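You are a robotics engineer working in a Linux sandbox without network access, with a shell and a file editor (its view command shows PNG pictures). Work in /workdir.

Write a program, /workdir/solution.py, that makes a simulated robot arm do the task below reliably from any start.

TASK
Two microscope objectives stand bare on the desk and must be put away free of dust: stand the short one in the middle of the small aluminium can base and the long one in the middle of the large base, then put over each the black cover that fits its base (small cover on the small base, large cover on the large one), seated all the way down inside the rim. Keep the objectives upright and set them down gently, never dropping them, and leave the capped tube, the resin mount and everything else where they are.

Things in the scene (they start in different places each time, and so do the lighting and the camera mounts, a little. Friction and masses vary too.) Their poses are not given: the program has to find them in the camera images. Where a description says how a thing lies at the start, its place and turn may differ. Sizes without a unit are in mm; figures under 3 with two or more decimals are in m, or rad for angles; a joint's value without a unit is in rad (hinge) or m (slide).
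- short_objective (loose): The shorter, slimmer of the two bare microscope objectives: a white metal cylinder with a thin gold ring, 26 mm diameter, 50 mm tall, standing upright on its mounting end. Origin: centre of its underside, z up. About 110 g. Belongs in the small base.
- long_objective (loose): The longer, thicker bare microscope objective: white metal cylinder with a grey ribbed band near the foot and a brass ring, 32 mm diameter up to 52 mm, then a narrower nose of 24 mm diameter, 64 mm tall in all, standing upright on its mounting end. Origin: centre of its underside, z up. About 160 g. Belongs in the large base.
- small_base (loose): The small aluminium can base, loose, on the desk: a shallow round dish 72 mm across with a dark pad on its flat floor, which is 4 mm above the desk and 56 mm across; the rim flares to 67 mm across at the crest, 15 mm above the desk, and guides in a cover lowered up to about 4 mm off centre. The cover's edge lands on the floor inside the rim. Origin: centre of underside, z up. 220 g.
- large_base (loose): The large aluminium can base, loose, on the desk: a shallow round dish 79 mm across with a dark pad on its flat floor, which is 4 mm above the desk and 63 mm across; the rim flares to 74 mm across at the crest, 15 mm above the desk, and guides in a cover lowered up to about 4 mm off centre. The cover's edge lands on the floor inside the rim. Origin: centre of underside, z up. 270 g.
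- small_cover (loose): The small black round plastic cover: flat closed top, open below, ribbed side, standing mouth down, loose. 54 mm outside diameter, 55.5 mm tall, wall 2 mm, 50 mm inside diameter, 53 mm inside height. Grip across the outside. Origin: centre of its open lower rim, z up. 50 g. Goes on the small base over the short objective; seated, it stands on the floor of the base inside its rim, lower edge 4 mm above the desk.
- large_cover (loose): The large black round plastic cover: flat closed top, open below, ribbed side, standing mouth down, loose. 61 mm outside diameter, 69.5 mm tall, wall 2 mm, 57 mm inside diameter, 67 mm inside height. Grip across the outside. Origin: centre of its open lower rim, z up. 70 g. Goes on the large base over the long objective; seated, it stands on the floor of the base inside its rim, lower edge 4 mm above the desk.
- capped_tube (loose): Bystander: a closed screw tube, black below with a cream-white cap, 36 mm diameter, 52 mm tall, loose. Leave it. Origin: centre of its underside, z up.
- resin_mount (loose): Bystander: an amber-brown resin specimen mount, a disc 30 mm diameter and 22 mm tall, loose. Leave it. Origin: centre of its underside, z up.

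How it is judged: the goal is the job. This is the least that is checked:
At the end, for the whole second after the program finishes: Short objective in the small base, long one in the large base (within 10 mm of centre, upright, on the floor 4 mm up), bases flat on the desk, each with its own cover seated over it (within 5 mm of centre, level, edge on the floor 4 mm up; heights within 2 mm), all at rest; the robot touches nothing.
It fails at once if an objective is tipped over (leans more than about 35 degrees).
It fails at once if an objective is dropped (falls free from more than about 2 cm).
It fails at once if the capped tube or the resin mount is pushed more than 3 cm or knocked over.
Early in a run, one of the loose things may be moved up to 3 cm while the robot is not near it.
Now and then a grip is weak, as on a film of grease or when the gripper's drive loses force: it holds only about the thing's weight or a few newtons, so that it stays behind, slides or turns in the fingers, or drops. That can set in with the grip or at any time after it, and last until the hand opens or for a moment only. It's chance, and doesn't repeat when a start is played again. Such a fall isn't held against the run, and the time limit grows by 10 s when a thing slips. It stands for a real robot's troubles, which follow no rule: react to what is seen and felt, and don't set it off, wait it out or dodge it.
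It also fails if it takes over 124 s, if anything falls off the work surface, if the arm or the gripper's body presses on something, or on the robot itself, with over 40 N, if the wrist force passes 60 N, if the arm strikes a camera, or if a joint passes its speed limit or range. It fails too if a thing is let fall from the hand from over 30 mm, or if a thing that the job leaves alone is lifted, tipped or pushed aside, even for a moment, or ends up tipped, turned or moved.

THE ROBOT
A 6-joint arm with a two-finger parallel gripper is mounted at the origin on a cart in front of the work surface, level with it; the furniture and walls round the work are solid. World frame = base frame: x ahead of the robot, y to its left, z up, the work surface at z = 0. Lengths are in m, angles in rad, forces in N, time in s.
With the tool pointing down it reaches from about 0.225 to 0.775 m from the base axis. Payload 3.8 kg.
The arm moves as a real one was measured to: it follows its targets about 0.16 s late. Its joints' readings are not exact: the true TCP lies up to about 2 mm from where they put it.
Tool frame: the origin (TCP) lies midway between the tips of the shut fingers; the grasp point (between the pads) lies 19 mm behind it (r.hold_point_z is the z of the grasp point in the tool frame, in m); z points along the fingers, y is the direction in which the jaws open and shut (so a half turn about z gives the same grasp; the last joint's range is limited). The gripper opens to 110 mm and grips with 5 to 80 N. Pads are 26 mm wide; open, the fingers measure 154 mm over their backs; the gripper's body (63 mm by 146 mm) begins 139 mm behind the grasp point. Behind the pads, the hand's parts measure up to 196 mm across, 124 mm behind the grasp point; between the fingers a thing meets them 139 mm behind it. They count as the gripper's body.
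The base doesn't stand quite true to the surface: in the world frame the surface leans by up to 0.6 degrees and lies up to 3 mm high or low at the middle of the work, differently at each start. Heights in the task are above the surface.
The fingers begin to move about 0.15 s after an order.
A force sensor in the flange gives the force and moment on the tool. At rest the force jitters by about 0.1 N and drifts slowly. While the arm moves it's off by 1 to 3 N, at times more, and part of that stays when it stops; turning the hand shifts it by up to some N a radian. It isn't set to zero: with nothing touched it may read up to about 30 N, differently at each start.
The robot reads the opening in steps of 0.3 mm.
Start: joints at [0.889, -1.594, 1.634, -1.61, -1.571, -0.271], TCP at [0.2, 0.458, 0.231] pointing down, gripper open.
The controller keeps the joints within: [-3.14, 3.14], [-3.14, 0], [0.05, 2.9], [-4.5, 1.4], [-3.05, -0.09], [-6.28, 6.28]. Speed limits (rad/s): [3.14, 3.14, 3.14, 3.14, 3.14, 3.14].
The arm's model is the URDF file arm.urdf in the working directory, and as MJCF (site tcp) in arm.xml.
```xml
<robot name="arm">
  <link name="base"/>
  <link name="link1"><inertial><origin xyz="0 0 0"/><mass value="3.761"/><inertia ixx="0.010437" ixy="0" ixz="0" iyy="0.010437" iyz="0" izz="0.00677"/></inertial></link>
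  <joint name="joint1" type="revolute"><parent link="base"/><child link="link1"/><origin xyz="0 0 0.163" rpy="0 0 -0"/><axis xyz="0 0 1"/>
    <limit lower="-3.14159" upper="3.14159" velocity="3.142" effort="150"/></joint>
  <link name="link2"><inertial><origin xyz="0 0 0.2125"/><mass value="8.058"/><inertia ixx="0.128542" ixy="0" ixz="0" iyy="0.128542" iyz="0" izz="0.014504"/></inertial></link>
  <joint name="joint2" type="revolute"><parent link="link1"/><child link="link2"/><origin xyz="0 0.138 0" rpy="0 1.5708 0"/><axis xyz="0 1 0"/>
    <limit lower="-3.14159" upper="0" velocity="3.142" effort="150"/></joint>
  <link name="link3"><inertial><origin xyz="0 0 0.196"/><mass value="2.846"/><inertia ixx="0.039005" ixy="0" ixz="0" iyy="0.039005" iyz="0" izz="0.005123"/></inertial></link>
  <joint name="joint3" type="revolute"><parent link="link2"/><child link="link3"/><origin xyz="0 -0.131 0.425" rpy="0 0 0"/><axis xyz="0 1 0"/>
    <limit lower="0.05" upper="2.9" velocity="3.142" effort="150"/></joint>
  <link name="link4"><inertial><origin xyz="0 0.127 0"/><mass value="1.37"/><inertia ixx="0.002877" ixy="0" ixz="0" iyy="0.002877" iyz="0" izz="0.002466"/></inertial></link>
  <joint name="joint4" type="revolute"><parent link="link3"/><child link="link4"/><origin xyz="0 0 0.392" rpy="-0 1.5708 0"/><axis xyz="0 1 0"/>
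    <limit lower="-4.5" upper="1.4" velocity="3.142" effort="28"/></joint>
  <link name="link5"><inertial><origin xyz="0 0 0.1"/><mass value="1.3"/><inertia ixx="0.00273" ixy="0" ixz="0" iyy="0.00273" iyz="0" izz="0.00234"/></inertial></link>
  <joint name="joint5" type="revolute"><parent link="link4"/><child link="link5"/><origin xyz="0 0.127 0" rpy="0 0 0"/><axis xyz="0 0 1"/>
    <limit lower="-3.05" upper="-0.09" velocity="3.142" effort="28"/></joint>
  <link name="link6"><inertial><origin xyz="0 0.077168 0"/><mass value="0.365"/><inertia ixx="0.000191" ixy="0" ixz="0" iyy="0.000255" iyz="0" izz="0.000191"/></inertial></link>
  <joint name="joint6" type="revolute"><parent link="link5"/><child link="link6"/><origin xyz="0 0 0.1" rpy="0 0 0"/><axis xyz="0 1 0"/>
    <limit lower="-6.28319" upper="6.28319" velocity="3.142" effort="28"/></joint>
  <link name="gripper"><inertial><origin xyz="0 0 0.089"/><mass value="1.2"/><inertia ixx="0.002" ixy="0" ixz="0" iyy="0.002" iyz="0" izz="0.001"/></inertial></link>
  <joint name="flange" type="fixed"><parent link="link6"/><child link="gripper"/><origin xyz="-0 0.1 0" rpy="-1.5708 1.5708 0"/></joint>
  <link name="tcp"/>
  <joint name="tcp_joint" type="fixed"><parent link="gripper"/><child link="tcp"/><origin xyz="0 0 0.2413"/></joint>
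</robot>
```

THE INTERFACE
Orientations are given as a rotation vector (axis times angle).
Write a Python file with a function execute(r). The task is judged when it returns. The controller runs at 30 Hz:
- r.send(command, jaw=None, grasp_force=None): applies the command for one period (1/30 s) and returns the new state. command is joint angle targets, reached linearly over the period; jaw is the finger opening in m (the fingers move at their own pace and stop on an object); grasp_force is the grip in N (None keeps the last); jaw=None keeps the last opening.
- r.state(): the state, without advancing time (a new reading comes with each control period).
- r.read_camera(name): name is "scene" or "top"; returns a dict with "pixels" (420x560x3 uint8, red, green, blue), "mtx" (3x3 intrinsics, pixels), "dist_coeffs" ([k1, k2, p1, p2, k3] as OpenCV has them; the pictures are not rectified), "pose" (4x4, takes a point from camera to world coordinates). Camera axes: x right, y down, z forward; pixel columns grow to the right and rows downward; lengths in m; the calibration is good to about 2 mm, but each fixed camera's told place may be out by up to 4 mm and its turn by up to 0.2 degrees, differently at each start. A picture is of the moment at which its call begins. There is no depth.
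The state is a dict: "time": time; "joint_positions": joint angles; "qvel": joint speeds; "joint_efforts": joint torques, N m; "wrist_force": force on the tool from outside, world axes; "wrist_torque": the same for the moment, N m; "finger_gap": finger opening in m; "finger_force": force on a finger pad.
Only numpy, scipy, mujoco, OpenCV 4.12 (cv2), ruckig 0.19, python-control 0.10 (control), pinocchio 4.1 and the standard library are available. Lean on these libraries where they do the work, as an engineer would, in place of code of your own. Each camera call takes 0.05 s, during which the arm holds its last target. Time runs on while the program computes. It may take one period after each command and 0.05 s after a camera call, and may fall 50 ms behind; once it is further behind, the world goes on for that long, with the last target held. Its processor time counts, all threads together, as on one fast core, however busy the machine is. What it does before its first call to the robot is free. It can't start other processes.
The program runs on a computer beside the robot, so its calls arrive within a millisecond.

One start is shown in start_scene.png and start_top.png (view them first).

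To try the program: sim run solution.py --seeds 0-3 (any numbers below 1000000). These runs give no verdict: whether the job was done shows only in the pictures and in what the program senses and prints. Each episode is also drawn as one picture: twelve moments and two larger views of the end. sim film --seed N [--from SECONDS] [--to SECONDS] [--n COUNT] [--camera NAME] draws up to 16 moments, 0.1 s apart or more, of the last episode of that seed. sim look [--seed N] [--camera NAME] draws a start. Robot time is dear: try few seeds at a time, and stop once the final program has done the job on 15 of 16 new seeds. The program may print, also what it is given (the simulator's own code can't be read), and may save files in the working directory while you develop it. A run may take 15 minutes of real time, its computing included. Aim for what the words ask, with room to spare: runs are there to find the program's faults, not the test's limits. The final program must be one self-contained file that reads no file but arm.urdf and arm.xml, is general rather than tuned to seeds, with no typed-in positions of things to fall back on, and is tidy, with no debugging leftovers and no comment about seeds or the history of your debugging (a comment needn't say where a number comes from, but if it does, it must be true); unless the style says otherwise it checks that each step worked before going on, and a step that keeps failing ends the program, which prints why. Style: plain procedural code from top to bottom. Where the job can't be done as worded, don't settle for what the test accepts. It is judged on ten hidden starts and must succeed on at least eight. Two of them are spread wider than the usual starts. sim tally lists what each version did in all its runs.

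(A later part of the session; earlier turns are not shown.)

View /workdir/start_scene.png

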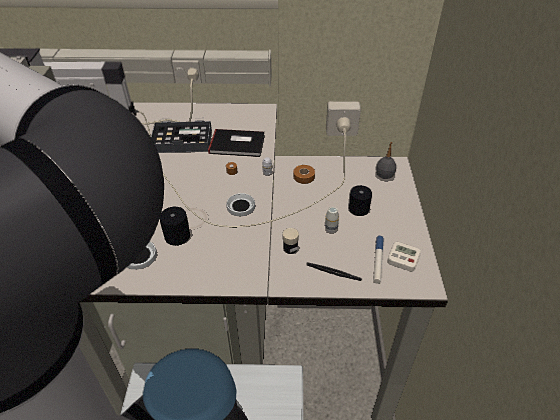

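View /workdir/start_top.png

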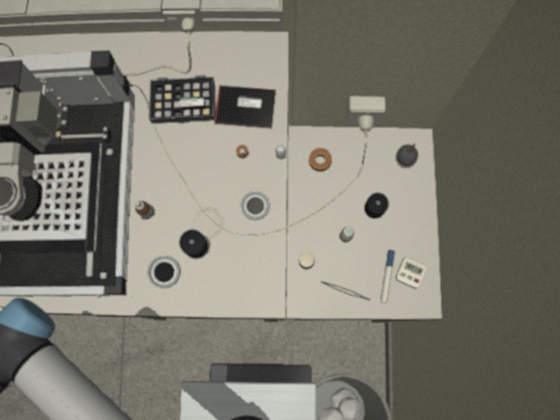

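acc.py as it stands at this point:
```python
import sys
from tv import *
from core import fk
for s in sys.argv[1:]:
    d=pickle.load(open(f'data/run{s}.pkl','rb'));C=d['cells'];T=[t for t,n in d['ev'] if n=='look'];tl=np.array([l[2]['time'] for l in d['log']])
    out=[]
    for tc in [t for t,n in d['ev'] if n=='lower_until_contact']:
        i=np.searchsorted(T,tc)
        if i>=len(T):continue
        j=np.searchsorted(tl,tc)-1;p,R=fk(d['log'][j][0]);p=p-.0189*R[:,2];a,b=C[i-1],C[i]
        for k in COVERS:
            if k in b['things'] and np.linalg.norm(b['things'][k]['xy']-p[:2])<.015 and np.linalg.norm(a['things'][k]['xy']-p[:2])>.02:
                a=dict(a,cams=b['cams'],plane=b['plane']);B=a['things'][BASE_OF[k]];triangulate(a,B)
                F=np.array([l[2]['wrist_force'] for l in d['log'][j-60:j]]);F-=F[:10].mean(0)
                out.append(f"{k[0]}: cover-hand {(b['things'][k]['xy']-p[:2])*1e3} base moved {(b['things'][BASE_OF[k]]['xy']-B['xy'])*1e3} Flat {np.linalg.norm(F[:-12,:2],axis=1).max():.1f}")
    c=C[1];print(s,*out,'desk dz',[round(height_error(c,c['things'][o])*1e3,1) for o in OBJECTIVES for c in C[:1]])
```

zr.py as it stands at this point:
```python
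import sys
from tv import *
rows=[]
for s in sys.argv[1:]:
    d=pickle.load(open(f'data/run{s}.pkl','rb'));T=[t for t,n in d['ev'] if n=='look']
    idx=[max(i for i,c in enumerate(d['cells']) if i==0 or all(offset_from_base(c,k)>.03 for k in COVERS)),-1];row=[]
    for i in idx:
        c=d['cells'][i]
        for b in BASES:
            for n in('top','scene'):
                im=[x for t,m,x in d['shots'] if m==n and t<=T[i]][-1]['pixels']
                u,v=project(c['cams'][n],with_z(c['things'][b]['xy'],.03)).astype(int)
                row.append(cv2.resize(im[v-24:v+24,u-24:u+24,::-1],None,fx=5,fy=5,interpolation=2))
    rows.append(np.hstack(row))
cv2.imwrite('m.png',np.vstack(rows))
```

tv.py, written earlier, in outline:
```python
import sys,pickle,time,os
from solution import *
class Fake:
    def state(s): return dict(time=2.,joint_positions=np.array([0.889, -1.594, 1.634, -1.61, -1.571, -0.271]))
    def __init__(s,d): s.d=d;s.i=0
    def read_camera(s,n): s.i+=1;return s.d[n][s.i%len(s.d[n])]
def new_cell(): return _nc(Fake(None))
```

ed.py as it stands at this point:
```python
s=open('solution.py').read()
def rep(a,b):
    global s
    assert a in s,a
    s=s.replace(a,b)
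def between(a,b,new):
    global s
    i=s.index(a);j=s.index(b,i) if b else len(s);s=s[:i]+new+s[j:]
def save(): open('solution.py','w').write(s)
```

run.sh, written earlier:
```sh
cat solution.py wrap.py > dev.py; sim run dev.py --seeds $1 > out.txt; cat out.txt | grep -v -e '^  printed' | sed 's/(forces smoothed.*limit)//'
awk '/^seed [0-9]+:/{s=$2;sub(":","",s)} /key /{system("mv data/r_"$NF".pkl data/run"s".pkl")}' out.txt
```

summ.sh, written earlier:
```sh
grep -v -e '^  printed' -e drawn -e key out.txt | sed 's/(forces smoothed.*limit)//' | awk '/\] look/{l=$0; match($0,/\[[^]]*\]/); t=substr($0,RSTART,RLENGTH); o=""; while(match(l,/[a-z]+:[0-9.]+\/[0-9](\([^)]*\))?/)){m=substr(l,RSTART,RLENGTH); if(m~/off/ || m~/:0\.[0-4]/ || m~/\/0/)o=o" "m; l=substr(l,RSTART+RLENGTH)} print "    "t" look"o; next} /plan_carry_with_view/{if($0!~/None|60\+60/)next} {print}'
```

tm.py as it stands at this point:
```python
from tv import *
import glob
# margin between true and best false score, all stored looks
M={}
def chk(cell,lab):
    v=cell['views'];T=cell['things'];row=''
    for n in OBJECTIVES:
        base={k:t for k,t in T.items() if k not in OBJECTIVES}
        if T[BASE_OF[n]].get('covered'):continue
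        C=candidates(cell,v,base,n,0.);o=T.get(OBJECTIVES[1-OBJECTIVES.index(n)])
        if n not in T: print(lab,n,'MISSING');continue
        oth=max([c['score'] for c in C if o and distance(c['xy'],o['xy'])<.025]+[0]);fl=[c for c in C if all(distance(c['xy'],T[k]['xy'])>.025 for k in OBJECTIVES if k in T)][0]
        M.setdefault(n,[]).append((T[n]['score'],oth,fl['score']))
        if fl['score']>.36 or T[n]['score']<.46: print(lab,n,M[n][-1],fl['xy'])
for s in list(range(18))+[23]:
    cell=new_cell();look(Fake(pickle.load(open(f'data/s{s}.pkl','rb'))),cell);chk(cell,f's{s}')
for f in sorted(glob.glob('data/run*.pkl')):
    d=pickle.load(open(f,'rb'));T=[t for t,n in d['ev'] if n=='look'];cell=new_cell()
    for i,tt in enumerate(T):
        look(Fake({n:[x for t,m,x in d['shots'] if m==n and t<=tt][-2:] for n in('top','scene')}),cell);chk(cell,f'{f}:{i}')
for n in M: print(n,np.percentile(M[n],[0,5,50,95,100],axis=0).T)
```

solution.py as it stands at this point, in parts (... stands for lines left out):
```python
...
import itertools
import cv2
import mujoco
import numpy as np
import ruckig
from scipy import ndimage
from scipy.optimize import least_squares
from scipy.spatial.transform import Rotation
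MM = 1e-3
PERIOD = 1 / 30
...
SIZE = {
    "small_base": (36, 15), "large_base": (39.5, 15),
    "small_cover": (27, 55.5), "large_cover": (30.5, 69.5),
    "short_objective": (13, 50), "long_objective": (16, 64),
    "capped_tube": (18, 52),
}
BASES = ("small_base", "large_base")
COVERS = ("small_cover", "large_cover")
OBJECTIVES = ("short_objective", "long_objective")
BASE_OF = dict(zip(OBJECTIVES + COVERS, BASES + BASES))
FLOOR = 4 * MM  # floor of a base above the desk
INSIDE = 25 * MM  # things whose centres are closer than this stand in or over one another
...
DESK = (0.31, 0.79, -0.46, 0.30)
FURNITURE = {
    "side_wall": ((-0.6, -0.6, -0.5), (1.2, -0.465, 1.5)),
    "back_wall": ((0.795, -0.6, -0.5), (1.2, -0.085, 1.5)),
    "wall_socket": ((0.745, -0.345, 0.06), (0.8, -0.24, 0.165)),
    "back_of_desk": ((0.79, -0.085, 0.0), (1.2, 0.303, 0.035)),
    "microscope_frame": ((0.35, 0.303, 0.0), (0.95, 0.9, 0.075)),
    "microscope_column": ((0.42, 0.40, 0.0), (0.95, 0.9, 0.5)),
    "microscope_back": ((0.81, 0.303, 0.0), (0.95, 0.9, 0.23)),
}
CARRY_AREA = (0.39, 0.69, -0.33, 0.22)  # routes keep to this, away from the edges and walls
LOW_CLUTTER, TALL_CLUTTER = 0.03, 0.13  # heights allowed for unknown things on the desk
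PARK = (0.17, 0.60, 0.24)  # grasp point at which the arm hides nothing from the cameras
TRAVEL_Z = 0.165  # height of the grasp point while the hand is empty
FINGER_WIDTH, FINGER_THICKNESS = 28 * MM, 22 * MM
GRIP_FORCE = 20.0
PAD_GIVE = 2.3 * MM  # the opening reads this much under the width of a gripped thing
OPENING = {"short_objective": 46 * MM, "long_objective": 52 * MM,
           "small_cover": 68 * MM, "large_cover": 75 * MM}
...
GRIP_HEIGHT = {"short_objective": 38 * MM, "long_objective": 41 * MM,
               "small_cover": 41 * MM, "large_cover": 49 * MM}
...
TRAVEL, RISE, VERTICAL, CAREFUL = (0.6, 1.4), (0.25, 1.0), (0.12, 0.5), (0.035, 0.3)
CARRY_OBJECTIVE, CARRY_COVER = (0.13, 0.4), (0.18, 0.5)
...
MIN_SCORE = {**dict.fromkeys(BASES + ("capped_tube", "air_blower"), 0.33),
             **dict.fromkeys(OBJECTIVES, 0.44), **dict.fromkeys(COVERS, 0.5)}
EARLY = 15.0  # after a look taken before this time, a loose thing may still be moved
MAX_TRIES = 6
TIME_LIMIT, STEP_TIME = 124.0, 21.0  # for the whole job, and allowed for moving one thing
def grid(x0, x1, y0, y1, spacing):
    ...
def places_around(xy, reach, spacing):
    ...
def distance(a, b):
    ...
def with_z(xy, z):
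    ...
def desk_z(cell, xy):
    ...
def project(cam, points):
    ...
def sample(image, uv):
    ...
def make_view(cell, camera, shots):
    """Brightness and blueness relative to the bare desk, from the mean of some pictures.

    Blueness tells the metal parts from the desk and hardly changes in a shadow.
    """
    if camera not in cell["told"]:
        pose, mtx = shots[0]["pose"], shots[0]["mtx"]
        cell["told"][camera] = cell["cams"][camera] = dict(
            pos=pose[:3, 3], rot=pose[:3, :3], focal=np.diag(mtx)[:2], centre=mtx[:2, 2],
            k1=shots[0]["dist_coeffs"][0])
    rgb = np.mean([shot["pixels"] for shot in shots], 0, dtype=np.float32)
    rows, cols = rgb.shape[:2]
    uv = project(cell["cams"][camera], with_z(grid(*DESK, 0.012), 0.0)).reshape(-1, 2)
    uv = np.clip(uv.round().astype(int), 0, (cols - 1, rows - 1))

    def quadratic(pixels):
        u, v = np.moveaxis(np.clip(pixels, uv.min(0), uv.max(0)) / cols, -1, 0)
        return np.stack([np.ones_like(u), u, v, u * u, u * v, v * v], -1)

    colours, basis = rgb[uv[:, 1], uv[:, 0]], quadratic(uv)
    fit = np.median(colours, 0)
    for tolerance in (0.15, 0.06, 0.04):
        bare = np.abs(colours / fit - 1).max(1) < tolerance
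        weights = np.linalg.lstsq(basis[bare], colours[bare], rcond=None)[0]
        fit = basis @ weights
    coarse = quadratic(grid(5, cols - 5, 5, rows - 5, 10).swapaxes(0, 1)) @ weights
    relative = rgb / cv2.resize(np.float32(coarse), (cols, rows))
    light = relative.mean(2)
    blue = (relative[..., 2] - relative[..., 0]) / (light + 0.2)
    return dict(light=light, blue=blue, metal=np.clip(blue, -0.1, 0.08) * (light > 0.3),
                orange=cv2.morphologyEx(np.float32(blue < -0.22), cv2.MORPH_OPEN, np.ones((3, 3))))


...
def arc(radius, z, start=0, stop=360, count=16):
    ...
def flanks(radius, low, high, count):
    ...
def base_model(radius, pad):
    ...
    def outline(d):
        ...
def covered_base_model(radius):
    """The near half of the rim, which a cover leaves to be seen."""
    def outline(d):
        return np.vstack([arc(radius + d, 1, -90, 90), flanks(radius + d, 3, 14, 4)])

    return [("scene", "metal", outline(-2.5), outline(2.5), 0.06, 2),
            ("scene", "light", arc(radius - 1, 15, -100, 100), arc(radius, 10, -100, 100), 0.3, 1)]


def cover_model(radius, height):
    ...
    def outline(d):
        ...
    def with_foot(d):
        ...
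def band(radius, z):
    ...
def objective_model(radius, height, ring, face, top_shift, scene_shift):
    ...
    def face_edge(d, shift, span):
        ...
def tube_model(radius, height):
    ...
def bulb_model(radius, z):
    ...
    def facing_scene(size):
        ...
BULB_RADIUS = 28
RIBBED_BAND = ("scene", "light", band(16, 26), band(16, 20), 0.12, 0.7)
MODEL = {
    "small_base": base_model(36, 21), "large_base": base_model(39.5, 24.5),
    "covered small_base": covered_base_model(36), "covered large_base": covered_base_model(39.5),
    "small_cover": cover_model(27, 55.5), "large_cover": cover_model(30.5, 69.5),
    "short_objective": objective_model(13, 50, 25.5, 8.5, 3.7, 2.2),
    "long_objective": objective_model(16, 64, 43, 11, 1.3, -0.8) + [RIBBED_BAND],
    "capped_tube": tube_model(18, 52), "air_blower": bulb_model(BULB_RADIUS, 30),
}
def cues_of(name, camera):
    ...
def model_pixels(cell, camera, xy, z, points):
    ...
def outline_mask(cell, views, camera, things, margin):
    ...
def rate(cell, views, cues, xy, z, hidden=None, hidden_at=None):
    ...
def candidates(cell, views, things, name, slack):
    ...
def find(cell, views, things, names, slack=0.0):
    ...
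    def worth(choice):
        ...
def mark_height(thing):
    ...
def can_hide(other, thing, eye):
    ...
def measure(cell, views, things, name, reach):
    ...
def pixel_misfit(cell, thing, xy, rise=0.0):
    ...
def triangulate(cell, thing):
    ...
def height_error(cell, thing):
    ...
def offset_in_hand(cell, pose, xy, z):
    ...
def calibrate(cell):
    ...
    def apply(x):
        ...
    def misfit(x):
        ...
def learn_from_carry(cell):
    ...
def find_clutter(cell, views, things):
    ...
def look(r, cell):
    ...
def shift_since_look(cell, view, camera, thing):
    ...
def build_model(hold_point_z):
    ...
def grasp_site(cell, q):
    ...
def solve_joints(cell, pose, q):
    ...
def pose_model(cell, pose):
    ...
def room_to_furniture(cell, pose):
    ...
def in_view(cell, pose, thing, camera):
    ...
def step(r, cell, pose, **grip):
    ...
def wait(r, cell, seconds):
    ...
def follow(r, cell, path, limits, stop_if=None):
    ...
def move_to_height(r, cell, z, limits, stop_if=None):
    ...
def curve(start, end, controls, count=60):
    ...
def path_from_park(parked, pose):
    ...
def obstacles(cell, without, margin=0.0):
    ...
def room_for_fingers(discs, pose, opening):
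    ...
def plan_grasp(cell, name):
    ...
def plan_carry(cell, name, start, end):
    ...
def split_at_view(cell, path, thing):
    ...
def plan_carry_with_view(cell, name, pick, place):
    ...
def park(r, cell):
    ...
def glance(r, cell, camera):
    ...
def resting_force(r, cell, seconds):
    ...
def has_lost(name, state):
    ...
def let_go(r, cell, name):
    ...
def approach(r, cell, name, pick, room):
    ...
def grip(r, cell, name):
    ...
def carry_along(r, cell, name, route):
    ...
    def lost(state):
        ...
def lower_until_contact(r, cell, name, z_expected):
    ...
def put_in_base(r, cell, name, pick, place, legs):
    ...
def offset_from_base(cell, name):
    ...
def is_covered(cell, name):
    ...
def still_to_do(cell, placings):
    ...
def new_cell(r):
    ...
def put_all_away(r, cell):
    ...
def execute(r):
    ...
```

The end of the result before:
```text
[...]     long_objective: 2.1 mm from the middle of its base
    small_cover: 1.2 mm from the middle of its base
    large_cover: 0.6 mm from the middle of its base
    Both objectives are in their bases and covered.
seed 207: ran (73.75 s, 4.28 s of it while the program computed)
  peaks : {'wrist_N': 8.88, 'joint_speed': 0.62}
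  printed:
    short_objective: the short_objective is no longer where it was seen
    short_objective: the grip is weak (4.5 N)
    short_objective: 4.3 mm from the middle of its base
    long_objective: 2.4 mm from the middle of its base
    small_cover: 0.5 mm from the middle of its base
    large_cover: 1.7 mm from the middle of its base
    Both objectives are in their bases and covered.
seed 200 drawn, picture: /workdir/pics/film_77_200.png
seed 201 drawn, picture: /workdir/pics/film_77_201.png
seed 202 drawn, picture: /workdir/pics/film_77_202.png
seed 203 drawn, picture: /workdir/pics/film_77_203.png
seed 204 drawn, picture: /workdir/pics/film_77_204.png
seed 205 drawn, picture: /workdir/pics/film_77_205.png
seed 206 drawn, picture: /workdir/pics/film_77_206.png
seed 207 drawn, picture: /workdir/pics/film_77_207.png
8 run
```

```bash
cd /workdir; cp solution.py v_final1.py; bash run.sh 202 >/dev/null; bash summ.sh; bash run.sh 205 > /dev/null; bash summ.sh; python3 acc.py 202 205; python3 zr.py 202 205; python3 - <<'E'
from tv import *
for s in (202,205):
    d=pickle.load(open(f'data/run{s}.pkl','rb'))
    for c in d['cells']: print(c['plane']*1e3,{n[:7]:(t['xy']*1e3).round(1) for n,t in c['things'].items() if n!='capped_tube'})
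E
```

View /workdir/m.png

```text
seed 202: ran (71.15 s, 3.82 s of it while the program computed)
  peaks : {'wrist_N': 8.93, 'joint_speed': 0.6}
    [  2.1] look
    [ 14.5] lower_until_contact dz 0.4
    [ 19.0] look so:0.71/2(off 0.9,dz 1.9)
    short_objective: 0.9 mm from the middle of its base
    [ 31.7] lower_until_contact dz -0.6
    [ 36.1] look so:0.70/2(off 0.7,dz 1.9) lo:0.81/2(off 1.1,dz -1.8)
    long_objective: 1.1 mm from the middle of its base
    [ 49.1] lower_until_contact dz -0.1
    [ 53.5] look sc:0.83/2(off 2.8,dz -0.2) lo:0.81/2(off 1.1,dz -1.8)
    small_cover: 2.8 mm from the middle of its base
    [ 65.8] lower_until_contact dz -0.4
    [ 69.8] look sc:0.82/2(off 3.0,dz -0.6) lc:0.83/2(off 2.1,dz -0.4)
    large_cover: 2.1 mm from the middle of its base
    Both objectives are in their bases and covered.
1 run
seed 205: ran (74.85 s, 4.12 s of it while the program computed)
  peaks : {'wrist_N': 9.25, 'joint_speed': 0.58}
    [  2.2] look
    [ 13.7] lower_until_contact dz 0.3
    [ 18.2] look sb:0.42/2 so:0.47/2(off 0.5,dz 1.8)
    short_objective: 0.5 mm from the middle of its base
    [ 32.5] lower_until_contact dz -0.2
    [ 37.5] look sb:0.42/2 so:0.47/2(off 0.4,dz 3.5) lo:0.62/2(off 1.1,dz -0.2)
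    long_objective: 1.1 mm from the middle of its base
    [ 50.9] lower_until_contact dz -0.3
    [ 55.1] look sc:0.70/2(off 1.0,dz -0.5) sb:0.42/1 lo:0.63/2(off 0.8,dz -0.7)
    small_cover: 1.0 mm from the middle of its base
    [ 69.1] lower_until_contact dz 0.2
    [ 73.5] look sc:0.71/2(off 1.7,dz -0.7) lc:0.83/2(off 3.1,dz 1.1) sb:0.42/1
    large_cover: 3.1 mm from the middle of its base
    Both objectives are in their bases and covered.
1 run
202 s: cover-hand [1.53 0.96] base moved [-0.98 -0.25] Flat 1.3 l: cover-hand [1.22 0.35] base moved [-0.86  0.07] Flat 1.1 desk dz [np.float64(-0.3), np.float64(-0.6)]
205 s: cover-hand [-0.8   0.95] base moved [-1.66  0.44] Flat 0.9 l: cover-hand [ 0.76 -0.56] base moved [-2.17  0.3 ] Flat 0.9 desk dz [np.float64(2.1), np.float64(-1.1)]
[-0.76 -0.53 -0.1 ] {'small_c': array([ 499.7, -244. ]), 'large_c': array([421.7,  80. ]), 'small_b': array([674.8, -35. ]), 'large_b': array([ 437.1, -109.1]), 'short_o': array([ 430.3, -244.5]), 'long_ob': array([483.9, 183. ])}
[-1.03  0.23  0.33] {'small_c': array([ 500.4, -244.8]), 'large_c': array([396.5,  92.4]), 'small_b': array([674.9, -35.7]), 'large_b': array([ 437.6, -109.7]), 'short_o': array([674.6, -34.8]), 'long_ob': array([484.4, 182.4])}
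[-1.37 -0.01  1.27] {'small_c': array([ 500.2, -244.9]), 'large_c': array([396.2,  92.6]), 'small_b': array([674.9, -35.4]), 'large_b': array([ 437.3, -109.8]), 'short_o': array([674.5, -34.8]), 'long_ob': array([ 437.9, -109. ])}
[-1.37 -0.01  1.27] {'small_c': array([676.4, -34.5]), 'large_c': array([396.2,  92.6]), 'small_b': array([673.9, -35.7]), 'large_b': array([ 437.3, -109.8]), 'long_ob': array([ 438., -109.])}
[-1.37 -0.01  1.27] {'small_c': array([676.5, -34.5]), 'large_c': array([ 438.5, -109.5]), 'small_b': array([673.8, -35.7]), 'large_b': array([ 436.4, -109.7])}
[0.45 0.56 1.59] {'small_c': array([ 582.9, -297.8]), 'large_c': array([581.9, -34.5]), 'small_b': array([651.6,  38.9]), 'large_b': array([ 538.2, -392.4]), 'short_o': array([580.3, 200.4]), 'long_ob': array([651. , 122.6])}
[0.43 1.2  1.72] {'small_c': array([ 583.1, -298. ]), 'large_c': array([572.2,  -9.9]), 'small_b': array([651.4,  38.8]), 'large_b': array([ 538.2, -392.5]), 'short_o': array([651.6,  39.2]), 'long_ob': array([651. , 122.6])}
[-0.02  1.26  2.08] {'small_c': array([ 583.2, -298. ]), 'large_c': array([572.4,  -9.9]), 'small_b': array([651.5,  39.1]), 'large_b': array([ 538.4, -392.6]), 'short_o': array([651.7,  39.5]), 'long_ob': array([ 537.9, -391.6])}
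[-0.02  1.26  2.08] {'small_c': array([650.7,  40. ]), 'large_c': array([572.1,  -9.7]), 'small_b': array([649.9,  39.5]), 'large_b': array([ 538.2, -392.5]), 'long_ob': array([ 538. , -391.7])}
[-0.02  1.26  2.08] {'small_c': array([650.9,  40. ]), 'large_c': array([ 539. , -393.1]), 'small_b': array([649.4,  39.1]), 'large_b': array([ 536.1, -392.2])}
```

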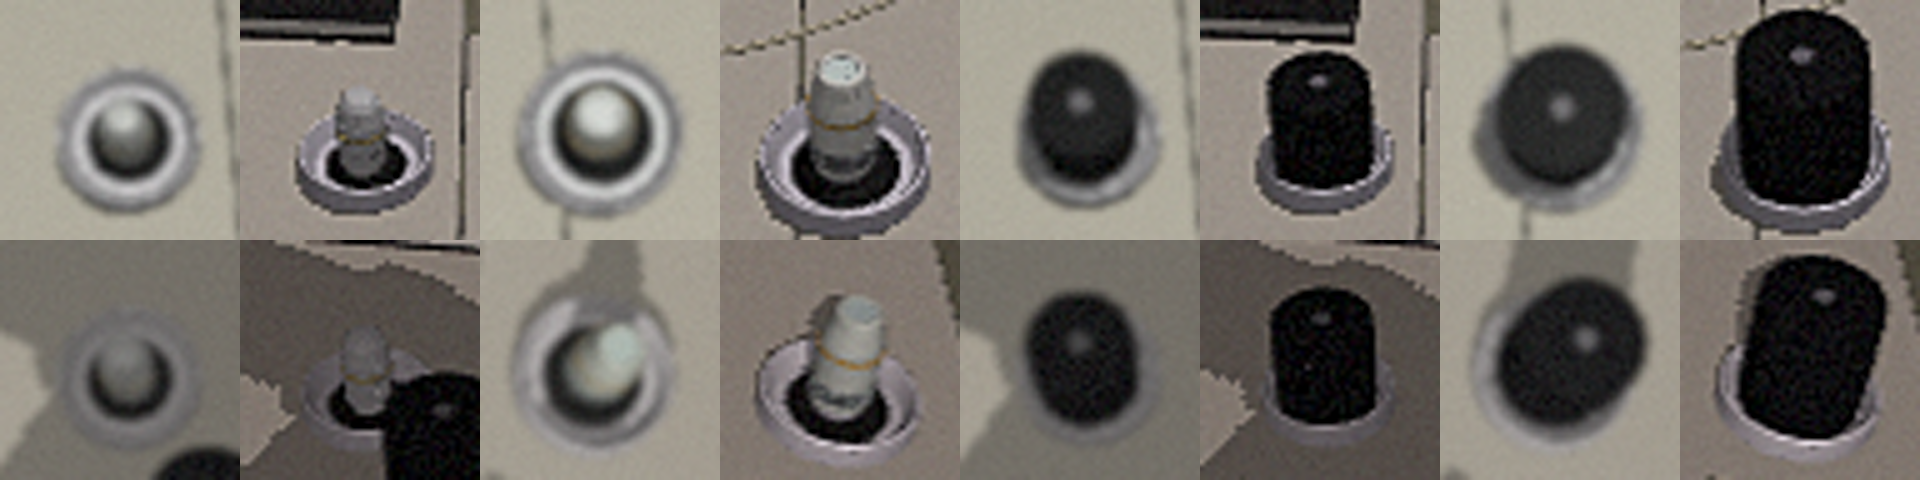

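```bash
cd /workdir; cat > tall.py <<'E'
from tv import *
import glob,collections
SC=collections.defaultdict(list);CB=[];CV=[];TM=[]
def rec(cell,lab):
    for n,t in cell['things'].items():
        if not t.get('covered'): SC[n].append((round(float(t['score']),2),lab))
    need=[n for n in SIZE if n not in cell['things'] and not(n in OBJECTIVES and is_covered(cell,n))]
    if need: print(lab,'MISSING',need)
    if sum(c[3]>.1 for c in cell['clutter'])<2 or len(cell['clutter'])<4: print(lab,'clutter',np.array(cell['clutter']))
for s in list(range(18))+[23]:
    cell=new_cell();look(Fake(pickle.load(open(f'data/s{s}.pkl','rb'))),cell);rec(cell,f's{s}')
for f in sorted(glob.glob('data/run*.pkl')):
    d=pickle.load(open(f,'rb'));T=[t for t,n in d['ev'] if n=='look'];cell=new_cell();pre={}
    for i,tt in enumerate(T):
        t0=time.process_time();look(Fake({n:[x for t,m,x in d['shots'] if m==n and t<=tt][-2:] for n in('top','scene')}),cell);TM.append(time.process_time()-t0);rec(cell,f'{f[8:-4]}:{i}')
        for n,t in cell['things'].items():
            o=d['cells'][i]['things'].get(n)
            if o and distance(o['xy'],t['xy'])>.009: print(f,i,n,'differs',o['xy'],t['xy'])
        for b,k in zip(BASES,COVERS):
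            t=cell['things'][b]
            if not t.get('covered'): pre[b]=t['xy'].copy()
            elif i==len(T)-1: CB.append((t['xy']-pre[b])*1e3);CV.append(np.r_[(cell['things'][k]['xy']-t['xy'])*1e3,offset_from_base(cell,k)*1e3,height_error(cell,cell['things'][k])*1e3])
for n in SC: print(n,sorted(SC[n])[:4],np.median([a for a,b in SC[n]]))
for A in(CB,CV): print(np.mean(A,0),np.std(A,0),np.abs(A).max(0))
print(np.mean(TM))
E
python3 tall.py; python3 - <<'E'
from ed import *
rep('''    light = relative.mean(2)
''','''    # Even out wide shadows, such as the arm's.
    small = cv2.resize(relative.mean(2), None, fx=0.2, fy=0.2, interpolation=cv2.INTER_AREA)
    lit = cv2.blur(ndimage.percentile_filter(small, 65, 9).clip(0.45, 1.0), (3, 3))
    relative /= cv2.resize(lit, (cols, rows))[..., None]
    light = relative.mean(2)
''')
rep('arc(radius + d, 1, -90, 90), flanks(radius + d, 3, 14, 4)','arc(radius + d, 0.2, -90, 90), flanks(radius + d, 3, 14, 4)')
rep('arc(radius - 1, 15, -100, 100), arc(radius, 10, -100, 100)','arc(radius - 1, 14.3, -100, 100), arc(radius, 9.3, -100, 100)')
save()
E
echo; python3 tall.py;python3 tm.py | tail -6
```

```text
small_cover [(0.67, '5:1'), (0.67, '5:2'), (0.67, '5:3'), (0.67, '5:4')] 0.81
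large_cover [(0.64, 's10'), (0.65, '205:3'), (0.67, '7:0'), (0.67, '7:1')] 0.81
small_base [(0.42, '205:1'), (0.42, '205:2'), (0.53, '101:2'), (0.54, '101:3')] 0.69
large_base [(0.5, '106:2'), (0.5, '106:3'), (0.52, '205:2'), (0.52, '205:3')] 0.73
capped_tube [(0.65, '4:0'), (0.65, '4:1'), (0.65, '4:2'), (0.65, '4:3')] 0.795
short_objective [(0.46, '205:2'), (0.47, '205:1'), (0.5, '205:0'), (0.52, '106:0')] 0.68
long_objective [(0.49, 's8'), (0.56, '3:1'), (0.57, '3:0'), (0.57, '7:0')] 0.67
[-0.54  0.24] [0.74 0.39] [2.24 1.22]
[ 0.88 -0.12  1.29 -0.37] [0.92 0.67 0.65 0.58] [2.91 1.69 3.05 1.71]
0.7557469477422685

106:0 clutter [[ 0.71 -0.39  0.03  0.13]
 [ 0.46 -0.17  0.02  0.03]
 [ 0.56  0.27  0.02  0.03]
 [ 0.69 -0.17  0.04  0.03]]
106:2 clutter [[ 0.71 -0.39  0.03  0.13]
 [ 0.46 -0.16  0.02  0.03]
 [ 0.56  0.27  0.02  0.03]
 [ 0.69 -0.17  0.04  0.03]]
106:3 clutter [[ 0.7  -0.39  0.03  0.13]
 [ 0.46 -0.16  0.02  0.03]
 [ 0.56  0.27  0.02  0.03]
 [ 0.69 -0.17  0.04  0.03]]
106:4 clutter [[ 0.71 -0.39  0.03  0.13]
 [ 0.46 -0.16  0.02  0.03]
 [ 0.56  0.27  0.02  0.03]
 [ 0.69 -0.17  0.04  0.03]]
small_cover [(0.7, '5:1'), (0.7, '5:2'), (0.7, '5:3'), (0.7, '5:4')] 0.82
large_cover [(0.69, 's10'), (0.71, '7:0'), (0.71, '7:1'), (0.71, '7:2')] 0.82
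small_base [(0.48, '205:1'), (0.48, '205:2'), (0.54, '101:2'), (0.54, '101:3')] 0.72
large_base [(0.52, '205:2'), (0.52, '205:3'), (0.52, '6:4'), (0.52, '6:5')] 0.75
capped_tube [(0.65, '4:0'), (0.65, '4:1'), (0.65, '4:2'), (0.65, '4:3')] 0.795
short_objective [(0.5, '205:0'), (0.52, '205:2'), (0.53, '205:1'), (0.61, '106:0')] 0.68
long_objective [(0.49, 's8'), (0.56, '3:1'), (0.57, '3:0'), (0.57, '7:0')] 0.67
[0.15 0.29] [0.74 0.44] [1.89 1.34]
[ 0.21 -0.17  1.01 -0.35] [0.91 0.63 0.51 0.59] [2.3  1.59 2.44 1.77]
0.7861369691030935
Traceback (most recent call last):
  File "/workdir/tm.py", line 16, in <module>
    cell=new_cell();look(Fake(pickle.load(open(f'data/s{s}.pkl','rb'))),cell);chk(cell,f's{s}')
                                                                              ~~~^^^^^^^^^^^^^^
  File "/workdir/tm.py", line 12, in chk
    oth=max([c['score'] for c in C if o and distance(c['xy'],o['xy'])<.025]+[0]);fl=[c for c in C if all(distance(c['xy'],T[k]['xy'])>.025 for k in OBJECTIVES if k in T)][0]
                                                                                    ~~~~~~~~~~~~~~~~~~~~~~~~~~~~~~~~~~~~~~~~~~~~~~~~~~~~~~~~~~~~~~~~~~~~~~~~~~~~~~~~~~~~~~^^^
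IndexError: list index out of range
```

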